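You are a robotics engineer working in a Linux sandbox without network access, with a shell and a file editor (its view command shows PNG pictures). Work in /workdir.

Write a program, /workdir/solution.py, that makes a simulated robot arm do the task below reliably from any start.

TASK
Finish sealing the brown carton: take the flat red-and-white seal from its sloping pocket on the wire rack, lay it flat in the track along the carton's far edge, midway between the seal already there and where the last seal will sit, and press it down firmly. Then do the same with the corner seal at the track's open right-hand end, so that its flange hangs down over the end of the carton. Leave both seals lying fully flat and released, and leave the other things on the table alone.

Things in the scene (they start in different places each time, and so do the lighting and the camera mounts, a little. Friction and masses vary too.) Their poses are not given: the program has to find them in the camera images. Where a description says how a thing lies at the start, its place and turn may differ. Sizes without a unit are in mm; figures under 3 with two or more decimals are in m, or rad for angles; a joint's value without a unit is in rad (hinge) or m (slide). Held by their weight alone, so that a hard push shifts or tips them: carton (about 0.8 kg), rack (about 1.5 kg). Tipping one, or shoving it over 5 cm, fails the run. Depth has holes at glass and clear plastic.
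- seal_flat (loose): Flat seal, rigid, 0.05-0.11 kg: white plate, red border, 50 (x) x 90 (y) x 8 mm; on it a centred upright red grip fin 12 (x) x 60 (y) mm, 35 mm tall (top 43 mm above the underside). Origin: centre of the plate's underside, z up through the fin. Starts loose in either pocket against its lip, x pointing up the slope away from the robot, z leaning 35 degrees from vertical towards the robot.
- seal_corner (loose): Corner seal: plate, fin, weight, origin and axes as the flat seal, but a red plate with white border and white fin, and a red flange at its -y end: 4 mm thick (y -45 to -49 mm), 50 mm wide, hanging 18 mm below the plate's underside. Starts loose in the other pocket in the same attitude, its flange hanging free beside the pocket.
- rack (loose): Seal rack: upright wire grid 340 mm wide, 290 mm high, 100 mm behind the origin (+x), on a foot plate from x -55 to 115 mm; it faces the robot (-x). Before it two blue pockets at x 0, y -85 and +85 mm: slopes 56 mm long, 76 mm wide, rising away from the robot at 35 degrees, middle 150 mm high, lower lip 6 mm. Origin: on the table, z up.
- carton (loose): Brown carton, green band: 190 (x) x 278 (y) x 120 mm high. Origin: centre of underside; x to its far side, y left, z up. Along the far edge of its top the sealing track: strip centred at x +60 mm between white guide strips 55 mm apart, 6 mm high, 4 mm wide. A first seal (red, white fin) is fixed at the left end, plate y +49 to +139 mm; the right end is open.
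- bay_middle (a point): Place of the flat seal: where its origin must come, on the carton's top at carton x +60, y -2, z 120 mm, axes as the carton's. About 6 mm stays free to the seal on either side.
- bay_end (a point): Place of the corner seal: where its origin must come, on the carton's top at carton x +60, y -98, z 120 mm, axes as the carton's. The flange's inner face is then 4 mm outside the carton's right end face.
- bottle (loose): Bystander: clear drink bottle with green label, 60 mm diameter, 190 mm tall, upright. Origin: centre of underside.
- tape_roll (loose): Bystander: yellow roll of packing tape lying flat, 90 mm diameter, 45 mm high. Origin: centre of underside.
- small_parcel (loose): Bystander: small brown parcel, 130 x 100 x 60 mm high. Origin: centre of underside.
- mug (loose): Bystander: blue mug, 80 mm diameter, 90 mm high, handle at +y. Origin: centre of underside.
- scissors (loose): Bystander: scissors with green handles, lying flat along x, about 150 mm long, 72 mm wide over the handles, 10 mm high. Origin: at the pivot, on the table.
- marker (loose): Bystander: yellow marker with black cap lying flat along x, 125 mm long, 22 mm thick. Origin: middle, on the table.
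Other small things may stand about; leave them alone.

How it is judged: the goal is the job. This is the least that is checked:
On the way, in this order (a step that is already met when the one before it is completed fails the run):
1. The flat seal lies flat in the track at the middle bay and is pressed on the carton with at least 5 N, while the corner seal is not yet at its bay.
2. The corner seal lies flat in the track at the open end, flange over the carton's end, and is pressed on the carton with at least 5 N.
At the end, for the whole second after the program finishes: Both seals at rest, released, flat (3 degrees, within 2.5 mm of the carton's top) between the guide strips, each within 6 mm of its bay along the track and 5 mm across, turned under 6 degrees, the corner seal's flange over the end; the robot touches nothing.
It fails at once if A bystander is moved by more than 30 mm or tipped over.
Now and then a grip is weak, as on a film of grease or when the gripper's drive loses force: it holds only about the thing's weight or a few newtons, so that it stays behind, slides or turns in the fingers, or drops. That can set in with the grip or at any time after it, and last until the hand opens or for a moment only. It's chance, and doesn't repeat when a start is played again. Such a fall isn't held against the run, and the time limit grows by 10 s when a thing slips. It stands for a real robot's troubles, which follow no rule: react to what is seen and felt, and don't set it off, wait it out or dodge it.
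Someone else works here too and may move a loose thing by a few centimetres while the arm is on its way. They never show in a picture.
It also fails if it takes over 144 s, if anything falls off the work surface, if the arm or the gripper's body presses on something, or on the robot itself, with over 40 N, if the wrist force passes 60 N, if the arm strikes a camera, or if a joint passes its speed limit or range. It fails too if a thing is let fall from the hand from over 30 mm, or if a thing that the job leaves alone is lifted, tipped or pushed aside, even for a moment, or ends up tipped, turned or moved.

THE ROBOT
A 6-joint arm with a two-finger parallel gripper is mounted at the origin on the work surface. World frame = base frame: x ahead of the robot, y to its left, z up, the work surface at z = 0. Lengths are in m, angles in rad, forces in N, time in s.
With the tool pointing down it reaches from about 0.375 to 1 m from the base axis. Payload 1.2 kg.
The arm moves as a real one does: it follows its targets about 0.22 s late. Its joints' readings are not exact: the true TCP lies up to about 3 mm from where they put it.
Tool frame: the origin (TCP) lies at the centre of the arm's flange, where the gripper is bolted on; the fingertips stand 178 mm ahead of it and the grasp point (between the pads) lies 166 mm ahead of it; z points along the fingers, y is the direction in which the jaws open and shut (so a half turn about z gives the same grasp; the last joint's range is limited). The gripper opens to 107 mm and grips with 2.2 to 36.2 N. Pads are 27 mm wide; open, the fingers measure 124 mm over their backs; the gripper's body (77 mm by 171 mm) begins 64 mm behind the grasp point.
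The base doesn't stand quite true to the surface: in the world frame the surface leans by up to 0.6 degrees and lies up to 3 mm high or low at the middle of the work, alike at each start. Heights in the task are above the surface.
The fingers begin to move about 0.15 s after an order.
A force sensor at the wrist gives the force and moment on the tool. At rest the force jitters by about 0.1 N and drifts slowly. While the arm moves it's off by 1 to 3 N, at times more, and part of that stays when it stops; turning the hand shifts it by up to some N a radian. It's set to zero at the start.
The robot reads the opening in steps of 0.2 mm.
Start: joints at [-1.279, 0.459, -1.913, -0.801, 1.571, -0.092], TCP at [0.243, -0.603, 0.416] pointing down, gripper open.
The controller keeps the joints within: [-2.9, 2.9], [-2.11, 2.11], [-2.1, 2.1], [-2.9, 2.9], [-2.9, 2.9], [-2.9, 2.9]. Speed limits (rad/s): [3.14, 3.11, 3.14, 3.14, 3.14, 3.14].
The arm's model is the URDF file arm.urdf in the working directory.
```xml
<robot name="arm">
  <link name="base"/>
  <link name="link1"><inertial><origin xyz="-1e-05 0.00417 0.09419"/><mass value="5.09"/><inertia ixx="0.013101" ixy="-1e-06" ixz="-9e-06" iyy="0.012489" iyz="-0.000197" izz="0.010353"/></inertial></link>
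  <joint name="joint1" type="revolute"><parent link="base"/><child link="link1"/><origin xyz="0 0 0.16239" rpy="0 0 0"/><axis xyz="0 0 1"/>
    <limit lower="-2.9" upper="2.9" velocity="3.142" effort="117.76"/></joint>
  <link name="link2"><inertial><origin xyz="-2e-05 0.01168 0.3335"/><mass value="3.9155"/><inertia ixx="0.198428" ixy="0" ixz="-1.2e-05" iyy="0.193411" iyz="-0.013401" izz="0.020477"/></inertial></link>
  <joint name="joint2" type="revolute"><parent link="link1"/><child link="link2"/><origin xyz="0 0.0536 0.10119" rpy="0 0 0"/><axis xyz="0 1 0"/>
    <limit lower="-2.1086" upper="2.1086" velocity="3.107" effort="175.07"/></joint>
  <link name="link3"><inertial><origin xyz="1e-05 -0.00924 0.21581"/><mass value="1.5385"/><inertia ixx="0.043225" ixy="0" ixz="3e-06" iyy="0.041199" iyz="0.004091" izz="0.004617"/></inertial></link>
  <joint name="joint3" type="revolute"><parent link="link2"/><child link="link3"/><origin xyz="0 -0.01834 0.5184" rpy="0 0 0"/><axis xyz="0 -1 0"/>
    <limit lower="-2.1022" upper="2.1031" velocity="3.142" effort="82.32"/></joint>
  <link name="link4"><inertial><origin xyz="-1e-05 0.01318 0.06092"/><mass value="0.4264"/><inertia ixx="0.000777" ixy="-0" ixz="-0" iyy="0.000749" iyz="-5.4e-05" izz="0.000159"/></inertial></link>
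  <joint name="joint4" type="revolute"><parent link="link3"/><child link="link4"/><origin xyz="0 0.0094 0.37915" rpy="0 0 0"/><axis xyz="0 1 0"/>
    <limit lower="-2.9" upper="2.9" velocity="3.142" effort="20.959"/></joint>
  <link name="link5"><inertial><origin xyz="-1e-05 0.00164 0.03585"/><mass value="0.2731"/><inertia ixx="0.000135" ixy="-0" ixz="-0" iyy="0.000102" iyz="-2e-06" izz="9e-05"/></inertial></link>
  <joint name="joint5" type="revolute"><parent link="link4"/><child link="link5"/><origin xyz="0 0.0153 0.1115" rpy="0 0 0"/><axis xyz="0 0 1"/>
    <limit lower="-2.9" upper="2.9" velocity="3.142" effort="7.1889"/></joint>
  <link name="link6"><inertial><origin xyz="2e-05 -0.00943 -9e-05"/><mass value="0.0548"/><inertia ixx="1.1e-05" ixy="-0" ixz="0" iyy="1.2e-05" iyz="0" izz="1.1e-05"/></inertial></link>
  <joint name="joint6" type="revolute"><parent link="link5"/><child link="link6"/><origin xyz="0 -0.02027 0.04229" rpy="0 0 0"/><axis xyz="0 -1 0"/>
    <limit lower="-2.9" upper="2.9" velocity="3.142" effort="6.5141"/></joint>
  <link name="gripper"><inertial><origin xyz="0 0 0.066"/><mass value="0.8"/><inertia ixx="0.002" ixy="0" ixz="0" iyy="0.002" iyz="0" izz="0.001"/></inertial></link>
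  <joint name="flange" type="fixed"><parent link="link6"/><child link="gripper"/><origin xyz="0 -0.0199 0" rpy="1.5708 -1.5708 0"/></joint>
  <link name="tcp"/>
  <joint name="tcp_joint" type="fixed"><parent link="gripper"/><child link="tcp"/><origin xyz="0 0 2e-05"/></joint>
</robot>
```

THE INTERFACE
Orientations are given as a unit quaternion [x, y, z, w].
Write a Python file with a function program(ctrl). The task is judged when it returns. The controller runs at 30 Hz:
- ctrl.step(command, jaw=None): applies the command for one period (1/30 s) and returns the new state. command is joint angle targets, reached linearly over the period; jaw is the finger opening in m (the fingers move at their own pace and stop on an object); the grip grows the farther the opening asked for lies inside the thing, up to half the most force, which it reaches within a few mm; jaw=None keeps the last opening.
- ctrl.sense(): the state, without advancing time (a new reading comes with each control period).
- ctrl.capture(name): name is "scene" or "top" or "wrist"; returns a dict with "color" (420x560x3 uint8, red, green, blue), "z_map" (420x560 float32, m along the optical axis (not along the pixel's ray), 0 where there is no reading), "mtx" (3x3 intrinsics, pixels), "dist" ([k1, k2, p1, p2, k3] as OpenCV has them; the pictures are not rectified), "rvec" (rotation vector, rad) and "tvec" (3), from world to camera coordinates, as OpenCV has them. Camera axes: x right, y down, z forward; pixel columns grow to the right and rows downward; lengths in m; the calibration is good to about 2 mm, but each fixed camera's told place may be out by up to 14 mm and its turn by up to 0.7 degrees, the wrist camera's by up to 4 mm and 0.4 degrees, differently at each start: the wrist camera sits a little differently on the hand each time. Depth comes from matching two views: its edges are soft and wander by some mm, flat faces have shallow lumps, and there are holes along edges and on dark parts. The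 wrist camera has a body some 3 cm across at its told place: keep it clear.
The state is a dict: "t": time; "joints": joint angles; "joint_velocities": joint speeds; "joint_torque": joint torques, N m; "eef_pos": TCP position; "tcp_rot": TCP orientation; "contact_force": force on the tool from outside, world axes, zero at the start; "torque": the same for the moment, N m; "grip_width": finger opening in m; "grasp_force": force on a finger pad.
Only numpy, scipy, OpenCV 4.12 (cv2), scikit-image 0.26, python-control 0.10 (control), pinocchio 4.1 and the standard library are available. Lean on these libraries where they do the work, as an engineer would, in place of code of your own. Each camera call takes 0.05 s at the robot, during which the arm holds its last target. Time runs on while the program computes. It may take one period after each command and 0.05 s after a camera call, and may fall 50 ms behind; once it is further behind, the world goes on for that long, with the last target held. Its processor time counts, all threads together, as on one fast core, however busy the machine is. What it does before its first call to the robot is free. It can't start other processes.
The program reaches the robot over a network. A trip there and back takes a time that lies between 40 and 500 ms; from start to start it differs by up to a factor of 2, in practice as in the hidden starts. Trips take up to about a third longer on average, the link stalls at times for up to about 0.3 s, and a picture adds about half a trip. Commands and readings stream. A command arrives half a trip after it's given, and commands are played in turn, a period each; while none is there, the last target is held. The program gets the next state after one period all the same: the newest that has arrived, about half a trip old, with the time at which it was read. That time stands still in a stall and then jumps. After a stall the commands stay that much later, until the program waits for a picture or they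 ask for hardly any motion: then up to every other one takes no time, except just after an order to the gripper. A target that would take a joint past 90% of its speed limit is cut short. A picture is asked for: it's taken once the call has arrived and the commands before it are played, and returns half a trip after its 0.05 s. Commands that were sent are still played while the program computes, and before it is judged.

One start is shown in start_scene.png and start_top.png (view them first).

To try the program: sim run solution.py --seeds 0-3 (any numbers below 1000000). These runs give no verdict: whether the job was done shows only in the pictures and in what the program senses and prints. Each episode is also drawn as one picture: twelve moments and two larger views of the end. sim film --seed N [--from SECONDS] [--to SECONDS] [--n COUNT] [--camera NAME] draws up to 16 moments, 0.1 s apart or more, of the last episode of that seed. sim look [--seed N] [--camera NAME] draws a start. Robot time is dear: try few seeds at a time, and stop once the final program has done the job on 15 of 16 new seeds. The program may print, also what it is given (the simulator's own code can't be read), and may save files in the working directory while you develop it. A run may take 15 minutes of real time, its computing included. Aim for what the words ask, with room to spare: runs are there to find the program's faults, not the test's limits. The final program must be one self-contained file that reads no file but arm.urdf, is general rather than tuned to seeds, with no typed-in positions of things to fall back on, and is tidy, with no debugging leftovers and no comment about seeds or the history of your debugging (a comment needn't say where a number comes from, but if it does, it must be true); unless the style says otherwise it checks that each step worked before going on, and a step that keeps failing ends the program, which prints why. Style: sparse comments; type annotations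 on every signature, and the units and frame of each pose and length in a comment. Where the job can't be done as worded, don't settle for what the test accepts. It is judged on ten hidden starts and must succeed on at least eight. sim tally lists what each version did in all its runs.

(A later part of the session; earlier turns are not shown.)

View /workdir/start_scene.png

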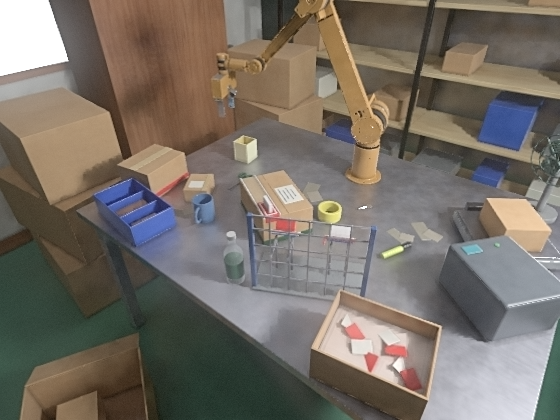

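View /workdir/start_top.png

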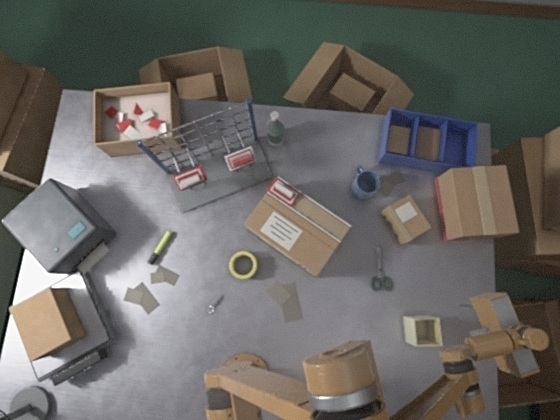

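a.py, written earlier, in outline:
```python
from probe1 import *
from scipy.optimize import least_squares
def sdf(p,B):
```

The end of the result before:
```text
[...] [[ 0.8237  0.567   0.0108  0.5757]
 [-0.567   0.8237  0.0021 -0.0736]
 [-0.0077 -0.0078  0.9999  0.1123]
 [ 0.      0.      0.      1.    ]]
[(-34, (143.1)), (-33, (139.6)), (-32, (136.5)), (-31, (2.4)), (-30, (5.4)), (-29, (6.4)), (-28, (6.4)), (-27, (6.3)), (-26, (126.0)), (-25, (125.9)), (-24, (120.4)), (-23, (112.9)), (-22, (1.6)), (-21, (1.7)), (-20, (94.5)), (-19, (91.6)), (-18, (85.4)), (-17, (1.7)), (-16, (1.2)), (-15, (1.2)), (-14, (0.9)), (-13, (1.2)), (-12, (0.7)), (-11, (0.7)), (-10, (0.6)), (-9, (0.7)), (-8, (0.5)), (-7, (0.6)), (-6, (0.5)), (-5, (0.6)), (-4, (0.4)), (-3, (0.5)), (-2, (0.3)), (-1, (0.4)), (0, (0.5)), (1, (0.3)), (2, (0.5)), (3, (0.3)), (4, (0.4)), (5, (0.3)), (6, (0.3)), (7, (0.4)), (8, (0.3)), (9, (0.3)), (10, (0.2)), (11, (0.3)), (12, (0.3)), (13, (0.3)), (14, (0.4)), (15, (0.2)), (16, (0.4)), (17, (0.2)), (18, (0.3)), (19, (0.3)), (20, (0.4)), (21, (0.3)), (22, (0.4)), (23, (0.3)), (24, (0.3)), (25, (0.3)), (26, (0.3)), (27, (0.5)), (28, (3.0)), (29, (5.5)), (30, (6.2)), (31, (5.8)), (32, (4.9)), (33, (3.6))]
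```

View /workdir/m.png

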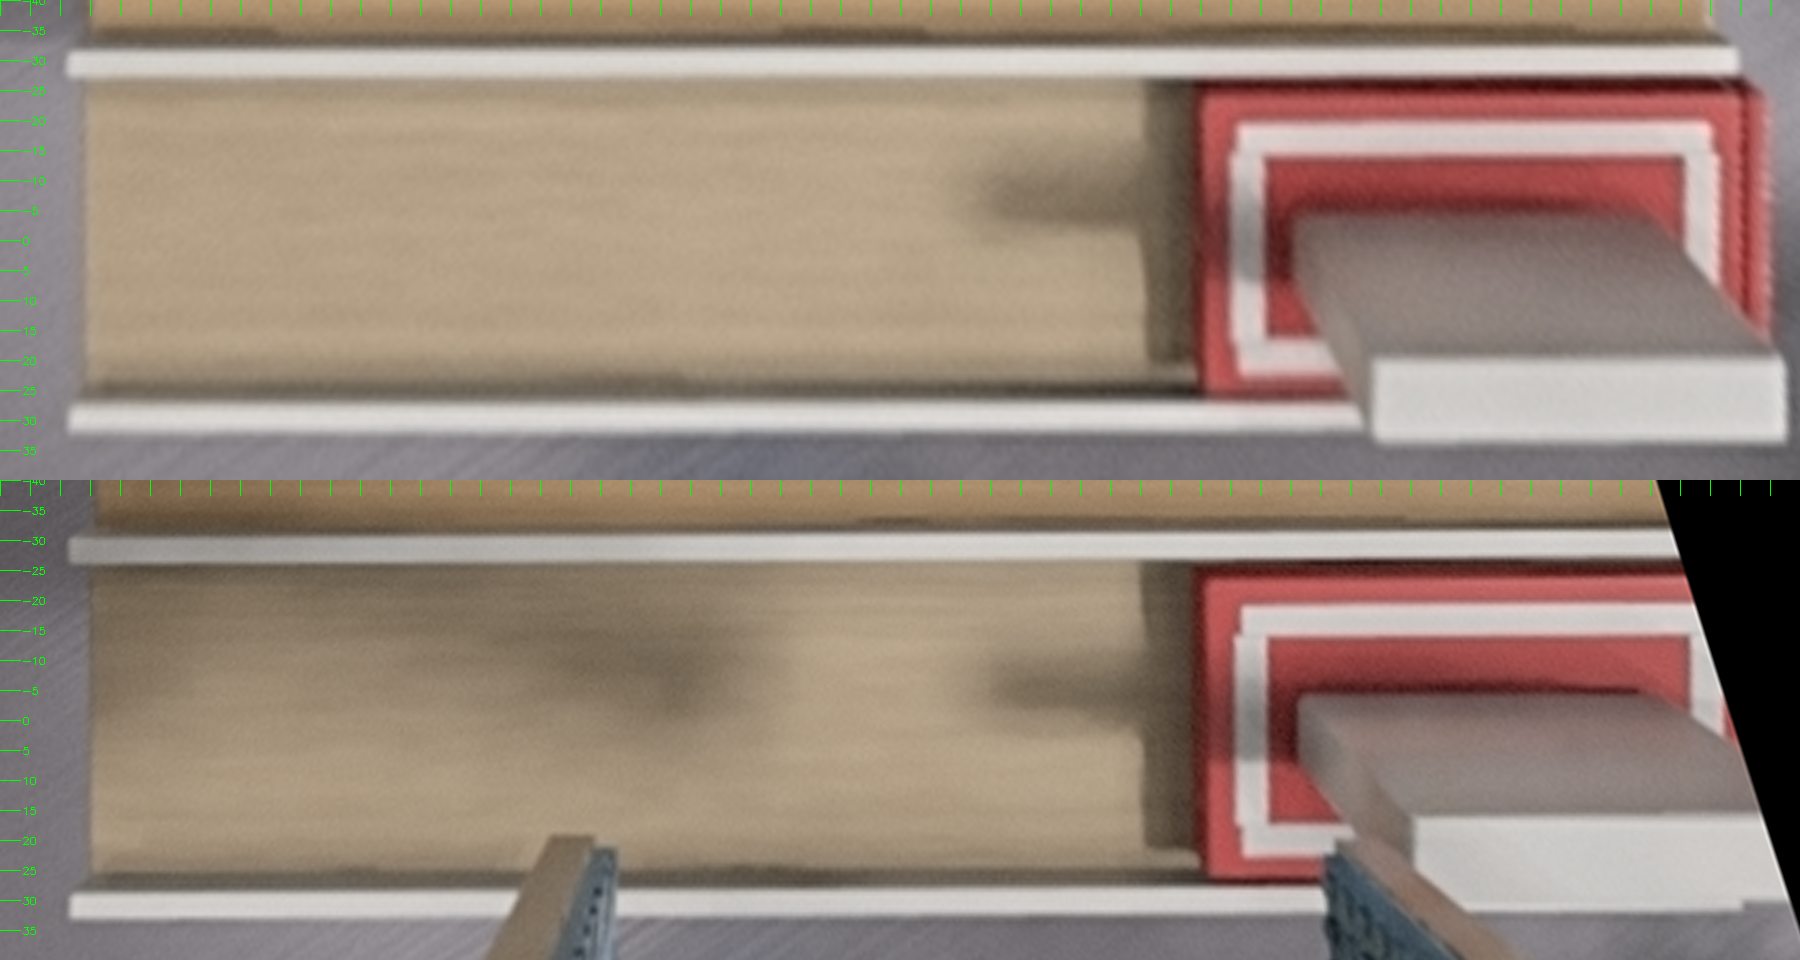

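```bash
cd /workdir; mkdir -p src; cat > src/a_head.py <<'E'
"""Lay the flat seal and then the corner seal in the carton's track and press them down.

Lengths are in m, angles in rad, forces in N and times in s. A pose is a 4x4 matrix that takes
a thing's own frame to the world (base) frame, unless its comment names another frame.
"""
from __future__ import annotations

import itertools
from collections.abc import Callable, Iterator, Sequence
from dataclasses import dataclass
from typing import Any

import cv2
import numpy as np
import pinocchio as pin
from scipy import ndimage
from scipy.spatial.transform import Rotation, Slerp

Array = np.ndarray
Pose = np.ndarray
Vector = Sequence[float] | np.ndarray
inv = np.linalg.inv
norm = np.linalg.norm


class Failed(Exception):
    """A step did not work."""


def pose(shift: Vector = (0, 0, 0), turn: Vector = (0, 0, 0)) -> Pose:
    """Pose from a position (m) and a rotation vector (rad); stacks of them give a stack."""
    rotation = Rotation.from_rotvec(turn).as_matrix()
    out = np.zeros(rotation.shape[:-2] + (4, 4))
    out[..., :3, :3], out[..., :3, 3], out[..., 3, 3] = rotation, shift, 1
    return out


def apply(frame: Pose, points: Array) -> Array:
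    """Points (m) given in a frame, expressed in that frame's parent."""
    return points @ frame[:3, :3].T + frame[:3, 3]


def raised(frame: Pose, height: float) -> Pose:
    """A world pose moved up by a height (m)."""
    return pose((0, 0, height)) @ frame


def gap(a: Pose, b: Pose) -> tuple[float, float]:
    """Distance (m) and angle (rad) between two poses of the same parent frame."""
    return float(norm(a[:3, 3] - b[:3, 3])), float(norm(pin.log3(a[:3, :3].T @ b[:3, :3])))


def heading(frame: Pose) -> float:
    """Turn (rad) about the world's z axis, read from the frame's y axis."""
    return float(np.arctan2(-frame[0, 1], frame[1, 1]))


E
cat > src/b_vision.py <<'E'
# ---------------------------------------------------------------- shapes

BRIGHT, WARM = 0, 1  # picture channels in which edges are sought
CARTON_TOP = 0.120  # m above the table
FIRST_SEAL = pose((0.060, 0.094, CARTON_TOP), (0, 0, np.pi))  # carton frame
POCKET_SLOPE = np.radians(35)
POCKET_HEIGHT = 0.150  # m above the table
POCKET_PITCH = 0.170  # m between the two pockets

# Boxes as (low corner, high corner), m, seal frame.
PLATE = np.array([[-0.025, -0.045, 0.0], [0.025, 0.045, 0.008]])
FIN = np.array([[-0.006, -0.030, 0.008], [0.006, 0.030, 0.043]])
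FLANGE = np.array([[-0.025, -0.049, -0.018], [0.025, -0.045, 0.008]])


@dataclass
class Shape:
    """What a thing looks like; points (m) and directions are in the thing's own frame."""
    faces: Array  # rows: point, outward normal, 1 if red
    halo: Array  # points just outside the outline, which the camera must see past
    edges: Array  # rows: point, direction in which the channel rises, channel
    radius: float  # m


def inside(points: Array, box: Array, margin: float = 0.0) -> Array:
    """Which points lie in the box grown by a margin (m, all in one frame)."""
    return ((points > box[0] - margin) & (points < box[1] + margin)).all(axis=-1)


def box_faces(box: Array, pitch: float, red: bool) -> Array:
    """Face rows about a pitch (m) apart on a box (m), kept off its edges."""
    rows = []
    for axis, side in itertools.product(range(3), range(2)):
        counts = np.maximum(np.round((box[1] - box[0]) / pitch), 1)
        ticks = [lo + (np.arange(n) + 0.5) * (hi - lo) / n for lo, hi, n in zip(*box, counts)]
        ticks[axis] = [box[side, axis]]
        normal = np.eye(3)[axis] * (2 * side - 1)
        rows += [(*point, *normal, red) for point in itertools.product(*ticks)]
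    return np.array(rows)


def edge(start: Vector, end: Vector, rise: Vector, channel: int, count: int) -> Array:
    """Edge rows along a line (m, the thing's frame)."""
    return np.array([(*point, *rise, channel) for point in np.linspace(start, end, count)])


def outline(x: float, y: float, z: float, count: int) -> Array:
    """Points round a centred level rectangle with half sides x and y at height z (m)."""
    corners = np.array([(x, y, z), (-x, y, z), (-x, -y, z), (x, -y, z)])
    return np.vstack([np.linspace(a, b, count, endpoint=False)
                      for a, b in zip(corners, np.roll(corners, 1, axis=0))])


def seal_shape(corner: bool) -> Shape:
    boxes = [(PLATE, corner), (FIN, not corner)] + [(FLANGE, True)] * corner
    faces = np.vstack([box_faces(box, 0.0062, red) for box, red in boxes])
    outward = faces[:, :3] + 1e-4 * faces[:, 3:6]
    faces = faces[~np.any([inside(outward, box) for box, _ in boxes], axis=0)]
    x, y, z = np.abs(faces[:, :3].T)
    border = np.isclose(z, 0.008) & (x < 0.0205) & (y < 0.040) & ((x > 0.0155) | (y > 0.035))
    faces[border, 6] = not corner
    edges = []
    for side, (x, y, out) in itertools.product((1, -1), ((0.0205, 0.040, 1), (0.0155, 0.035, -1))):
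        rise = side * out * (-1 if corner else 1)
        x, y = side * x, side * y
        edges += [edge((x, -0.032, 0.008), (x, 0.032, 0.008), (rise, 0, 0), BRIGHT, 16),
                  edge((-0.013, y, 0.008), (0.013, y, 0.008), (0, rise, 0), BRIGHT, 8)]
    return Shape(faces, outline(0.031, 0.054, 0.010, 10), np.vstack(edges), 0.05)


def carton_shape() -> Shape:
    lid = box_faces(np.array([[-0.095, -0.139, 0], [0.025, 0.139, CARTON_TOP]]), 0.017, False)
    track = box_faces(np.array([[0.040, -0.139, 0], [0.080, 0.045, CARTON_TOP]]), 0.017, False)
    first = seal_shape(True)
    rotation = FIRST_SEAL[:3, :3].T
    seal_faces = first.faces[first.faces[:, 2] >= 0.008][::2]
    for rows in (seal_faces, first.edges):
        rows[:, :3], rows[:, 3:6] = apply(FIRST_SEAL, rows[:, :3]), rows[:, 3:6] @ rotation
    edges = [first.edges]
    for middle, side in itertools.product((0.060 - 0.0295, 0.060 + 0.0295), (1, -1)):
        x, z = middle + 0.002 * side, CARTON_TOP + 0.006
        edges.append(edge((x, -0.135, z), (x, 0.135, z), (-side, 0, 0), BRIGHT, 50))
    for side in (1, -1):
        y = 0.139 * side
        edges.append(edge((-0.09, y, CARTON_TOP), (0.02, y, CARTON_TOP), (0, -side, 0), WARM, 30))
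    faces = np.vstack([lid[lid[:, 5] > 0], track[track[:, 5] > 0], seal_faces])
    return Shape(faces, outline(0.101, 0.146, CARTON_TOP + 0.002, 24), np.vstack(edges), 0.15)


CARTON = carton_shape()


# ---------------------------------------------------------------- vision

class View:
    """One undistorted colour and depth picture."""

    def __init__(self, shot: dict[str, Any]) -> None:
        self.camera = inv(pose(shot["tvec"], shot["rvec"]))  # world frame
        self.focal, self.centre = np.diag(shot["mtx"])[:2], shot["mtx"][:2, 2]
        maps = cv2.initUndistortRectifyMap(shot["mtx"], shot["dist"], None, shot["mtx"],
                                           shot["z_map"].shape[::-1], cv2.CV_32FC1)
        depth = cv2.remap(cv2.medianBlur(shot["z_map"], 3), *maps, cv2.INTER_NEAREST)
        depth[[0, -1]] = depth[:, [0, -1]] = 0
        self.depth = np.where(depth > 0, depth, np.nan)  # m along the optical axis
        colour = cv2.remap(shot["color"].astype(np.float32), *maps, cv2.INTER_LINEAR,
                           borderMode=cv2.BORDER_REPLICATE)
        r, g, b = cv2.split(cv2.GaussianBlur(colour, (0, 0), 0.6) + 8)
        self.red = (r - g > 0.18 * r) & (g - b < 0.3 * (r - g))
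        self.channels = np.stack([b, 400 * (r - b) / (r + b)])

    def cloud(self) -> Array:
        """The point (m, world frame) behind each pixel, NaN where there is no reading."""
        rays = (np.indices(self.depth.shape)[::-1].transpose(1, 2, 0) - self.centre) / self.focal
        return apply(self.camera, np.dstack([rays * self.depth[..., None], self.depth]))

    def project(self, points: Array) -> Array:
        """Pixel (column, row) of points (m, camera frame)."""
        return points[..., :2] / np.maximum(points[..., 2:], 0.01) * self.focal + self.centre

    def probe(self, points: Array) -> tuple[Array, Array]:
        """How far (m) the surface seen lies behind points (m, camera frame), and if it is red."""
        z = np.maximum(points[..., 2], 0.01)
        column, row = (np.clip(points[..., i] / z * float(self.focal[i]) + float(self.centre[i] + 0.5),
                               0, self.depth.shape[1 - i] - 1).astype(np.int32) for i in (0, 1))
        index = row * self.depth.shape[1] + column
        return self.depth.take(index) - z, self.red.take(index)


def evidence(shape: Shape, view: View, poses: Array, tolerance: float, stride: int = 1) -> Array:
    """For each world pose: support, conflict and red support, with a depth tolerance (m)."""
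    faces = shape.faces[::stride]
    local = (inv(view.camera) @ poses).astype(np.float32)
    points = np.vstack([faces[:, :3], shape.halo]).astype(np.float32)
    behind, red = view.probe((local[:, :3, :3] @ points.T + local[:, :3, 3:]).transpose(0, 2, 1))
    behind = np.nan_to_num(behind / tolerance, nan=-9)
    on = np.maximum(1 - behind * behind, 0)
    past = (behind > 0) * (1 - on)
    n, wanted = len(faces), faces[:, 6] > 0
    match = on[:, :n] * (red[:, :n] == wanted)
    support = stride * match.sum(1) + past[:, n:].sum(1)
    conflict = stride * (on[:, :n] - match + past[:, :n]).sum(1) + on[:, n:].sum(1)
    return np.stack([support, conflict, stride * match[:, wanted].sum(1)], axis=1)


def merit(shape: Shape, view: View, poses: Array, tolerance: float, stride: int = 1) -> Array:
    """One score per world pose, with a depth tolerance (m); red counts double."""
    return evidence(shape, view, poses, tolerance, stride) @ (1, -1, 1)


def search(shape: Shape, view: View, guesses: Array, spread: Vector, count: int) -> Pose:
    """Annealed search round world poses; the spread is along (m) and about (rad) world axes."""
    rng = np.random.default_rng(0)
    best, reach = guesses, np.asarray(spread)
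    for step, keep in ((0.010, 40), (0.007, 24), (0.005, 16), (0.0035, 8), (0.0025, 4), (0.002, 1)):
        jitter = rng.uniform(-1, 1, (count, 6)) * reach
        trials = best[np.arange(count) % len(best)]
        trials[:, :3, :3] = Rotation.from_rotvec(jitter[:, 3:]).as_matrix() @ trials[:, :3, :3]
        trials[:, :3, 3] += jitter[:, :3]
        trials = np.concatenate([best, trials])
        best = trials[np.argsort(-merit(shape, view, trials, 1.5 * step, 3))[:keep]]
        reach = np.minimum(0.7 * np.asarray(spread), np.repeat([step, step / shape.radius], 3))
        count = 300
    return best[0]


def edge_offsets(shape: Shape, view: View, local: Pose, reach: float) -> tuple[Array, Array, Array]:
    """Edge points, their measuring directions and how far (m) off they are seen.

    The points and directions are in the thing's frame; local is its pose in the camera frame,
    and reach (m) is how far to each side an edge is sought.
    """
    points, rise, channel = shape.edges[:, :3], shape.edges[:, 3:6], shape.edges[:, 6]
    offsets = np.linspace(-reach, reach, 25)
    lines = apply(local, points[:, None] + offsets[:, None] * rise[:, None])
    pixels = view.project(lines)
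    profile = ndimage.map_coordinates(
        view.channels, [np.broadcast_to(channel[:, None], pixels.shape[:2]),
                        pixels[..., 1], pixels[..., 0]], order=1, mode="nearest")
    slope = ndimage.gaussian_filter1d(profile, 0.0005 / (reach / 12), axis=1, order=1,
                                      mode="nearest") * 0.001 / (reach / 12)
    peak = slope[:, 1:-1].argmax(1) + 1
    before, top, after = (slope[np.arange(len(peak)), peak + k] for k in (-1, 0, 1))
    found = offsets[peak] + reach / 24 * (before - after) / np.minimum(before - 2 * top + after, -1e-6)
    behind = view.probe(lines)[0]
    good = ((top > 6) & (top >= before) & (top >= after) & np.isfinite(behind).all(1)
            & (behind.min(1) > -0.006) & (np.abs(behind).min(1) < 0.006))
    # An edge is measured across the line of sight, so depth errors do not pass for shifts.
    sight = points - inv(local)[:3, 3]
    across = rise.copy()
    across[:, 2] = -(rise * sight).sum(1) / np.minimum(sight[:, 2], -0.01)
    size = norm(across, axis=1)
    return points[good], (across / size[:, None])[good], (found / size)[good]


def refine(shape: Shape, view: View, start: Pose) -> Pose:
    """Fit a world pose to the depth of faces and to colour edges by robust Gauss-Newton."""
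    local = inv(view.camera) @ start
    damping = np.diag(np.repeat([1, shape.radius ** 2], 3)) * 0.5
    for scale in (0.003, 0.002, 0.0015, 0.001, 0.0007, 0.0005, 0.0005):
        points, normals = shape.faces[:, :3], shape.faces[:, 3:6]
        seen = apply(local, points)
        facing = ((seen / seen[:, 2:]) * (normals @ local[:3, :3].T)).sum(1)
        behind = view.probe(seen)[0]
        good = (facing < -0.2) & (np.abs(behind) < 0.002 + 3 * scale)
        parts = [(points[good], normals[good], (behind * facing)[good]),
                 edge_offsets(shape, view, local, 0.0015 + scale)]
        points, normals, errors = (np.concatenate(column) for column in zip(*parts))
        weights = 1 / (1 + (errors / scale) ** 2)
        weights[good.sum():] *= 3
        jacobian = np.hstack([normals, np.cross(points, normals)])
        weighted = jacobian.T * weights
        step = np.linalg.solve(weighted @ jacobian + damping, weighted @ errors)
        local = local @ pose(step[:3], step[3:])
    return view.camera @ local


def locate(shape: Shape, view: View, guesses: Sequence[Pose], spread: Vector,
           count: int = 1500) -> Pose | None:
    """World pose of a thing near one of the guesses, or None if the picture does not show it."""
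    guesses = np.array(guesses)
    starts = [search(shape, view, guesses, spread, count),
              guesses[merit(shape, view, guesses, 0.006).argmax()]]
    fits = np.array([refine(shape, view, start) for start in starts])
    best = fits[merit(shape, view, fits, 0.003).argmax()]
    support, conflict, red = evidence(shape, view, best[None], 0.004)[0]
    print("   locate", int(support), int(conflict), int(red))  # DEV
    return best if support > 70 and conflict < 0.4 * support and (shape is CARTON or red > 20) else None


def red_blobs(view: View, cloud: Array, where: Array) -> list[Array]:
    """Centres (m, world frame) of the red patches within a pixel mask, largest first."""
    mask = view.red & where
    labels, count = ndimage.label(ndimage.binary_dilation(mask, iterations=3))
    blobs = sorted((cloud[mask & (labels == i + 1)] for i in range(count)), key=len, reverse=True)
    return [blob.mean(0) for blob in blobs if len(blob) >= 25]


def survey(view: View) -> tuple[Pose, list[Pose]]:
    """Rough world poses of the carton and of the seals in the two pockets, from the top camera."""
    cloud = view.cloud()
    reachable = (norm(cloud[..., :2], axis=2) < 1.0) & (cloud[..., 0] > 0)
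    table = cloud[reachable & (np.abs(cloud[..., 2]) < 0.035)][::10]
    for limit in (0.02, 0.008, 0.005):
        design = np.column_stack([table[:, :2] - view.camera[:2, 3], np.ones(len(table))])
        plane = np.linalg.lstsq(design, table[:, 2], rcond=None)[0]
        table = table[np.abs(design @ plane - table[:, 2]) < limit]
    view.camera[:3, :3] = Rotation.from_rotvec((-plane[1], plane[0], 0)).as_matrix() @ view.camera[:3, :3]
    view.camera[2, 3] -= plane[2]
    cloud = view.cloud()
    blobs = red_blobs(view, cloud, reachable & (cloud[..., 2] > 0.115) & (cloud[..., 2] < 0.21))
    if len(blobs) < 3:
        raise Failed("the top camera does not show three seals")
    guesses = np.array([pose((*blob[:2], CARTON_TOP), (0, 0, turn)) @ inv(FIRST_SEAL)
                        for blob in blobs for turn in np.radians(np.arange(0, 360, 5))])
    carton = search(CARTON, view, guesses, (0.015, 0.015, 0.003, 0, 0, 0.05), 2000)
    body = np.array([[-0.11, -0.155, 0], [0.11, 0.155, 0.3]])
    loose = [blob for blob in blobs if blob[2] > 0.135 and not inside(apply(inv(carton), blob), body)]
    misfits = [(abs(norm(a - b) - POCKET_PITCH), i, j)
               for (i, a), (j, b) in itertools.combinations(enumerate(loose), 2)]
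    if not misfits or min(misfits)[0] > 0.035:
        raise Failed("the top camera does not show two seals on the rack")
    a, b = (loose[i] for i in min(misfits)[1:])
    middle, ahead = (a + b) / 2, np.cross(b - a, (0, 0, 1))
    ahead *= np.sign(ahead @ middle)
    rack = pose((*middle[:2], POCKET_HEIGHT), (0, 0, np.arctan2(ahead[1], ahead[0])))
    return carton, [rack @ pose((0.008, side * POCKET_PITCH / 2, 0), (0, -POCKET_SLOPE, 0))
                    for side in (-1, 1)]


E
cat src/a_head.py src/b_vision.py > vis.py
cat > t1.py <<'E'
from vis import *
import pickle,glob,time
np.set_printoptions(precision=4,suppress=True)
F,K=seal_shape(False),seal_shape(True)
print(len(F.faces),len(K.faces),len(CARTON.faces))
def draw(c,items):
    im=cv2.undistort(c['color'],c['mtx'],c['dist'])[...,::-1].copy();v=View(c);im=cv2.resize(im,None,fx=1.5,fy=1.5)
    for sh,T in items:
        if T is None:continue
        for p in v.project(apply(inv(v.camera)@T,sh.edges[:,:3])):cv2.circle(im,tuple(int(x) for x in (p+.5)*1.5),1,(0,0,0),-1)
        pts,a,e=edge_offsets(sh,v,inv(v.camera)@T,.002)
        for p in v.project(apply(inv(v.camera)@T,pts)):cv2.circle(im,tuple(int(x) for x in (p+.5)*1.5),1,(0,255,0),-1)
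    return im
def f(T):return 'None' if T is None else f"{T[:3,3]*1000} {np.degrees(Rotation.from_matrix(T[:3,:3]).as_euler('ZYX'))}"
if __name__=='__main__':
  for fn in sorted(glob.glob('data/t_*'))+['data/p0_0.pkl']:
    t=time.time();C,S=survey(View(pickle.load(open(fn,'rb'))['top']));print(fn,f(C),f(S[0]),time.time()-t)
  ims=[]
  for fn in sorted(glob.glob('data/p2_*')):
    L=pickle.load(open(fn,'rb'))['log'];C,S=survey(View(L[0]));print(fn,f(C),'\n',f(S[0]),'\n',f(S[1]))
    for c in L[1:]:
        t=time.time();v=View(c)
        if c['tag'][0]!='s':
            T=locate(CARTON,v,[C],(.05,.05,.012,.01,.01,.2));print(c['tag'],f(T),time.time()-t);ims.append(draw(c,[(CARTON,T)]))
        else:
            r=[(sh,locate(sh,v,S,(.05,.05,.012,.02,.02,.2))) for sh in(F,K)];print(c['tag'],f(r[0][1]),'|',f(r[1][1]),time.time()-t);ims.append(draw(c,r))
  cv2.imwrite('m.png',np.vstack([np.hstack([ims[i],ims[i+3]]) for i in(1,16)]))
E
python3 t1.py
```

View /workdir/m.png

```text
432 504 271
data/t_3.pkl [ 486.0996 -114.8421   -0.5532] [-32.5143   0.       0.    ] [678.939  114.0396 150.    ] [ 16.2086 -35.       0.    ] 0.07141876220703125
data/t_4.pkl [ 489.266  -159.6337   -1.255 ] [-37.5363   0.       0.    ] [588.06   176.8795 150.    ] [ 18.6698 -35.      -0.    ] 0.05404949188232422
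data/t_5.pkl [ 619.9079 -146.9141   -1.1417] [-20.2745   0.       0.    ] [494.4737 128.5762 150.    ] [  8.3277 -35.       0.    ] 0.05164217948913574
data/p0_0.pkl [ 454.7976 -258.491    -0.4694] [-16.9925   0.       0.    ] [685.7994 102.9454 150.    ] [ 28.3404 -35.      -0.    ] 0.050348758697509766
data/p2_4745.pkl [ 486.0996 -114.8421   -0.5532] [-32.5143   0.       0.    ] 
 [678.939  114.0396 150.    ] [ 16.2086 -35.       0.    ] 
 [631.4859 277.2824 150.    ] [ 16.2086 -35.       0.    ]
   locate 217 22 24
c140 [ 473.2294 -118.8063   -6.6801] [-34.3542   0.1589  -0.3818] 0.044634103775024414
   locate 169 14 19
mid40 [ 472.4048 -117.8594   -6.4687] [-34.3197   0.2878  -0.4559] 0.04263710975646973
   locate 94 0 0
end40 [ 482.1952 -124.991    -6.5014] [-34.3087   0.1747  -0.4657] 0.046843767166137695
   locate 200 19 93
   locate 130 18 76
s120 [669.8464 127.105  139.4958] [ 24.0167 -33.6715   0.5338] | [599.9903 282.456  141.0609] [ 23.633  -34.968    0.8097] 0.05693411827087402
   locate 202 15 103
   locate 65 1 53
s55 [669.7767 127.3115 139.6652] [ 24.2456 -34.5673   0.5088] | None 0.050669193267822266
   locate 205 28 98
   locate 204 41 79
s120 [668.3037 126.5691 138.7935] [ 23.9251 -33.5307   0.6371] | [598.312  281.8462 140.1545] [ 24.0214 -34.6853   0.7856] 0.057220458984375
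   locate 179 3 91
   locate 212 28 85
s55 [668.0343 126.7122 138.9177] [ 24.3444 -34.3724   0.3383] | [597.9744 281.8777 140.0544] [ 23.8857 -34.9283   0.6719] 0.0518803596496582
data/p2_5062.pkl [ 521.8493 -233.28     -0.3974] [-36.685   0.      0.   ] 
 [691.0442  59.0447 150.    ] [ 27.5526 -35.       0.    ] 
 [612.4085 209.7644 150.    ] [ 27.5526 -35.       0.    ]
   locate 250 9 23
c140 [ 513.6885 -237.3499   -7.1802] [-38.7466  -0.027   -0.6825] 0.0484623908996582
   locate 193 4 18
mid40 [ 512.9046 -235.9914   -7.5702] [-38.6549   0.1021  -0.6449] 0.03630208969116211
   locate 98 0 0
end40 [ 518.442  -240.582    -7.8636] [-38.2034   0.1267  -0.6832] 0.037932634353637695
   locate 163 19 78
   locate 206 43 83
s120 [611.0905 208.8917 139.88  ] [ 20.7888 -33.7414  -0.2931] | [670.3892  49.6907 140.3275] [ 19.9516 -34.7782   0.1718] 0.061743736267089844
   locate 69 2 19
   locate 204 26 83
s55 None | [669.9598  49.879  140.2112] [ 20.1166 -34.7938   0.1824] 0.05099916458129883
   locate 207 24 98
   locate 193 32 70
s120 [610.419  208.3511 140.2168] [ 20.4078 -34.1783  -0.1566] | [669.4562  49.0954 140.621 ] [ 20.1812 -34.2918  -0.0289] 0.048105716705322266
   locate 207 19 106
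   locate 120 8 47
s55 [610.1315 208.5577 140.2663] [ 20.3749 -34.8703  -0.0494] | [669.0615  49.2017 140.5994] [ 20.1527 -34.7434  -0.1721] 0.04709196090698242
data/p2_5416.pkl [ 556.4403 -248.6515   -0.8777] [-25.4983   0.       0.    ] 
 [637.1494 143.8881 150.    ] [  7.0268 -35.       0.    ] 
 [616.3525 312.6112 150.    ] [  7.0268 -35.       0.    ]
   locate 199 9 22
c140 [ 527.1653 -232.4865   -2.2857] [-27.4713   0.2842  -0.608 ] 0.037149906158447266
   locate 135 6 16
mid40 [ 527.0478 -232.0118   -2.6357] [-27.4029   0.3722  -0.712 ] 0.03875255584716797
   locate 74 0 0
end40 [ 544.6867 -242.2128   -2.8009] [-27.741   -0.2387  -0.5014] 0.03845548629760742
   locate 203 21 100
   locate 130 14 74
s120 [630.9297 149.6206 145.0862] [ 14.8395 -34.1602  -0.143 ] | [588.2113 314.1461 145.0412] [ 14.4236 -34.518   -0.2564] 0.05612921714782715
   locate 194 15 104
   locate 56 5 44
s55 [630.6969 149.9299 144.9069] [ 14.7419 -34.6048  -0.1731] | None 0.04842019081115723
   locate 217 25 107
   locate 195 45 78
s120 [629.1912 149.883  144.9963] [ 14.5681 -34.0778   0.1277] | [586.3621 314.3929 145.169 ] [ 14.547  -34.8391   0.157 ] 0.04749464988708496
   locate 175 11 90
   locate 212 29 79
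s55 [628.9279 150.2117 144.8828] [ 15.1249 -34.4203  -0.2161] | [585.9046 314.6474 144.6374] [ 14.6353 -34.4574   0.0616] 0.048139095306396484
```

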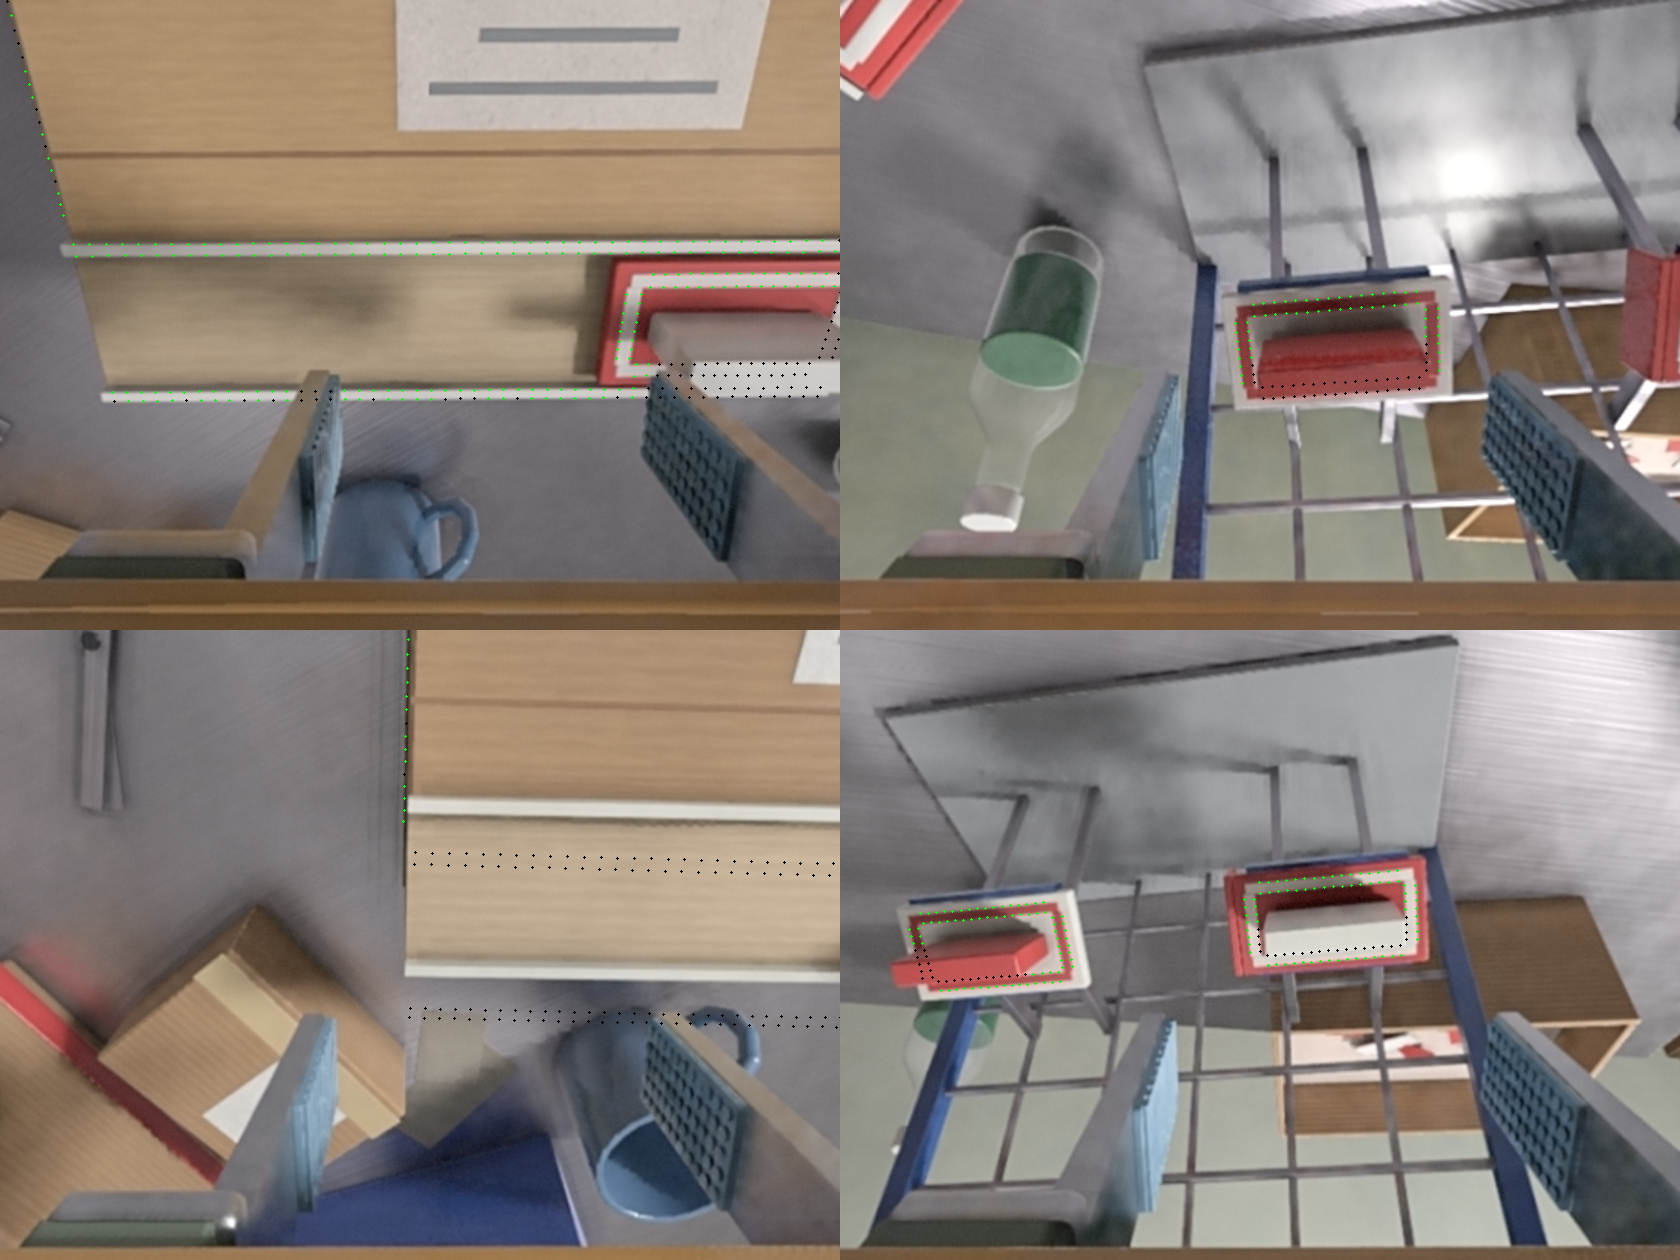

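```bash
cd /workdir; python3 - <<'E'
s=open('src/b_vision.py').read()
s=s.replace('''    radius: float  # m
''','''    radius: float  # m
    least_red: int  # red face points that must be seen for the thing to count as found
    least_edges: int  # likewise, edge points
''')
s=s.replace("np.vstack(edges), 0.05)","np.vstack(edges), 0.05, 20, 0)")
s=s.replace('''    faces = np.vstack([lid[lid[:, 5] > 0], track[track[:, 5] > 0], seal_faces])
    return Shape(faces, outline(0.101, 0.146, CARTON_TOP + 0.002, 24), np.vstack(edges), 0.15)''','''    # Narrow parts guide the search, but get no normal, as their depth is too soft to fit to.
    narrow = np.vstack([np.linspace((x, y0, CARTON_TOP + z), (x, y1, CARTON_TOP + z), 50)
                        for x, y0, y1, z in ((0.0305, -0.135, 0.135, 0.006), (0.0895, -0.135, 0.135, 0.006),
                                             (0.082, -0.135, 0.04, 0), (-0.09, -0.135, 0.135, 0))]
                       + [np.linspace((-0.09, y, CARTON_TOP), (x, y, CARTON_TOP), 36)
                          for x, y in ((0.082, -0.135), (0.022, 0.135))])
    faces = np.vstack([lid[lid[:, 5] > 0], track[track[:, 5] > 0], seal_faces,
                       np.pad(narrow, ((0, 0), (0, 4)))])
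    return Shape(faces, outline(0.099, 0.144, CARTON_TOP + 0.002, 30), np.vstack(edges), 0.15, 0, 30)''')
a=s.index("    best = fits[merit(shape, view, fits, 0.003)");b=s.index("def red_blobs")
s=s[:a]+'''    edges = np.array([(np.abs(edge_offsets(shape, view, inv(view.camera) @ fit, 0.002)[2]) < 0.0006).sum()
                      for fit in fits])
    best = (merit(shape, view, fits, 0.003) + edges).argmax()
    support, conflict, red = evidence(shape, view, fits[[best]], 0.004)[0]
    print("   locate", int(support), int(conflict), int(red), edges)  # DEV
    found = (support > 70 and conflict < 0.4 * support
             and red >= shape.least_red and edges[best] >= shape.least_edges)
    return fits[best] if found else None


'''+s[b:]
open('src/b_vision.py','w').write(s)
E
cat src/a_head.py src/b_vision.py > vis.py; python3 t1.py | grep -B1 -E "^(c140|mid40|end40|data)"
cat > t2.py <<'E'
from t1 import *
import io,contextlib
rng=np.random.default_rng(1)
for fn in sorted(glob.glob('data/p2_*')):
    L=pickle.load(open(fn,'rb'))['log'];C,S=survey(View(L[0]))
    with contextlib.redirect_stdout(io.StringIO()):
      C=locate(CARTON,View(L[1]),[C],(.05,.05,.012,.01,.01,.2));res=[]
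      for c in L[1:4]:
        v=View(c);e=[]
        for i in range(25):
            T=locate(CARTON,v,[C@pose((*rng.uniform(-.035,.035,2),rng.uniform(-.008,.008)),(0,0,rng.uniform(-.15,.15)))],(.05,.05,.012,.01,.01,.2))
            e.append(-1 if T is None else round(gap(T,C)[0]*1000,1))
        res.append((c['tag'],e))
    for r in res:print(r)
    c=L[2];print('q err',c['s']['joints']-c['q'])
E
python3 t2.py
```

```text
432 504 543
data/t_3.pkl [ 485.7523 -115.0969   -2.1628] [-33.0394   0.       0.    ] [678.939  114.0396 150.    ] [ 16.2086 -35.       0.    ] 0.05997753143310547
data/t_4.pkl [ 491.4146 -161.9054   -1.492 ] [-36.5391   0.       0.    ] [588.06   176.8795 150.    ] [ 18.6698 -35.      -0.    ] 0.05129051208496094
data/t_5.pkl [ 619.0158 -146.8459   -2.1034] [-20.8102   0.       0.    ] [494.4737 128.5762 150.    ] [  8.3277 -35.       0.    ] 0.04780840873718262
data/p0_0.pkl [ 454.73   -256.9219   -1.547 ] [-17.1176   0.       0.    ] [685.7994 102.9454 150.    ] [ 28.3404 -35.      -0.    ] 0.0479731559753418
data/p2_4745.pkl [ 485.7523 -115.0969   -2.1628] [-33.0394   0.       0.    ] 
--
   locate 409 39 24 [223  14]
c140 [ 473.2299 -118.8077   -6.6809] [-34.3542   0.1584  -0.382 ] 0.04420971870422363
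   locate 333 15 19 [214  37]
mid40 [ 472.4052 -117.86     -6.4691] [-34.3197   0.2875  -0.4559] 0.04643702507019043
   locate 224 2 0 [116   0]
end40 [ 472.9969 -118.7902   -6.4307] [-34.2641   0.3053  -0.4975] 0.04287219047546387
--
s55 [668.0343 126.7122 138.9177] [ 24.3444 -34.3724   0.3383] | [597.9744 281.8777 140.0544] [ 23.8857 -34.9283   0.6719] 0.043936967849731445
data/p2_5062.pkl [ 520.2234 -227.7392   -0.5527] [-39.9499   0.       0.    ] 
--
   locate 449 22 23 [231 182]
c140 [ 513.6847 -237.3481   -7.1802] [-38.7514  -0.0289  -0.6829] 0.038809776306152344
   locate 351 7 18 [199 155]
mid40 [ 512.9128 -236.0026   -7.5733] [-38.6552   0.0957  -0.6458] 0.040136098861694336
   locate 231 2 0 [80 72]
end40 [ 513.0694 -236.4885   -7.8022] [-38.6399   0.0226  -0.6827] 0.043352365493774414
--
s55 [610.1315 208.5577 140.2663] [ 20.3749 -34.8703  -0.0494] | [669.0615  49.2017 140.5994] [ 20.1527 -34.7434  -0.1721] 0.044248342514038086
data/p2_5416.pkl [ 553.4319 -246.9851   -2.2953] [-26.9039   0.       0.    ] 
--
   locate 388 13 22 [230  14]
c140 [ 527.1654 -232.4863   -2.2857] [-27.4713   0.2843  -0.6079] 0.049068450927734375
   locate 300 7 16 [205  12]
mid40 [ 527.1116 -232.0161   -2.6779] [-27.4088   0.3441  -0.7163] 0.046349287033081055
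   locate 191 1 0 [110  15]
end40 [ 527.4641 -233.723    -3.127 ] [-27.3449   0.1965  -0.7297] 0.04530525207519531
432 504 543
('c140', [0.0, 0.0, 0.0, 0.0, 0.0, 0.0, 0.0, 0.0, 0.0, 0.0, 0.0, 0.0, 0.0, 0.0, 0.0, 0.0, 0.0, 0.0, 0.0, 0.0, 0.0, 0.0, 0.0, 0.0, 0.0])
('mid40', [1.3, 1.3, 1.3, 1.3, 1.3, 1.3, 1.3, 1.3, 1.3, 1.3, 1.3, 1.3, 1.3, 1.3, 1.3, 1.3, 1.3, 1.3, 1.3, 1.3, 1.3, 1.3, 1.3, 1.3, 1.3])
('end40', [0.3, 0.3, 0.3, 0.3, 0.3, 0.3, 0.3, 0.3, 0.3, 0.3, 0.3, 0.3, 0.3, 0.3, 0.3, 0.3, 0.3, 0.3, 0.3, 0.3, 0.3, 0.3, 0.3, 0.3, 0.3])
q err [ 0.     -0.0001 -0.      0.     -0.      0.    ]
('c140', [0.0, 0.0, 0.0, 0.0, 0.0, 0.0, 0.0, 0.0, 0.0, 0.0, 0.0, 0.0, 0.0, 0.0, 0.0, 0.0, 0.0, 0.0, 0.0, 0.0, 0.0, 0.0, 0.0, 0.0, 0.0])
('mid40', [1.6, 1.6, 1.6, 1.6, 1.6, 1.6, 1.6, 1.6, 1.6, 1.6, 1.6, 1.6, 1.6, 1.6, 1.6, 1.6, 1.6, 1.6, 1.6, 1.6, 1.6, 1.6, 1.6, 1.6, 1.6])
('end40', [1.2, 1.2, 1.2, 1.2, 1.2, 1.2, 1.3, 1.1, 1.2, 1.2, 1.2, 1.2, 1.2, 1.2, 1.3, 1.2, 1.2, 1.1, 1.2, 1.2, 1.3, 1.2, 1.2, 1.2, 1.1])
q err [ 0.     -0.0004 -0.0001 -0.      0.     -0.    ]
('c140', [0.0, 0.0, 0.0, 0.0, 0.0, 0.0, 0.0, 0.0, 0.0, 0.0, 0.0, 0.0, 0.0, 0.0, 0.0, 0.0, 0.0, 0.0, 0.0, 0.0, 0.0, 0.0, 0.0, 0.0, 0.0])
('mid40', [0.6, 0.6, 0.6, 0.6, 0.6, 0.6, 0.6, 0.6, 0.6, 0.6, 0.6, 0.6, 0.6, 0.6, 0.6, 0.6, 0.6, 0.6, 0.6, 0.6, 0.6, 0.6, 0.6, 0.6, 0.6])
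('end40', [1.5, 1.5, 1.5, 1.5, 1.5, 1.5, 1.5, 1.5, 1.5, 1.5, 1.5, 1.5, 1.5, 1.5, 1.5, 1.5, 1.5, 1.5, 1.5, 1.5, 1.5, 1.5, 1.5, 1.5, 1.5])
q err [-0.     -0.0002 -0.0001  0.     -0.     -0.    ]
```

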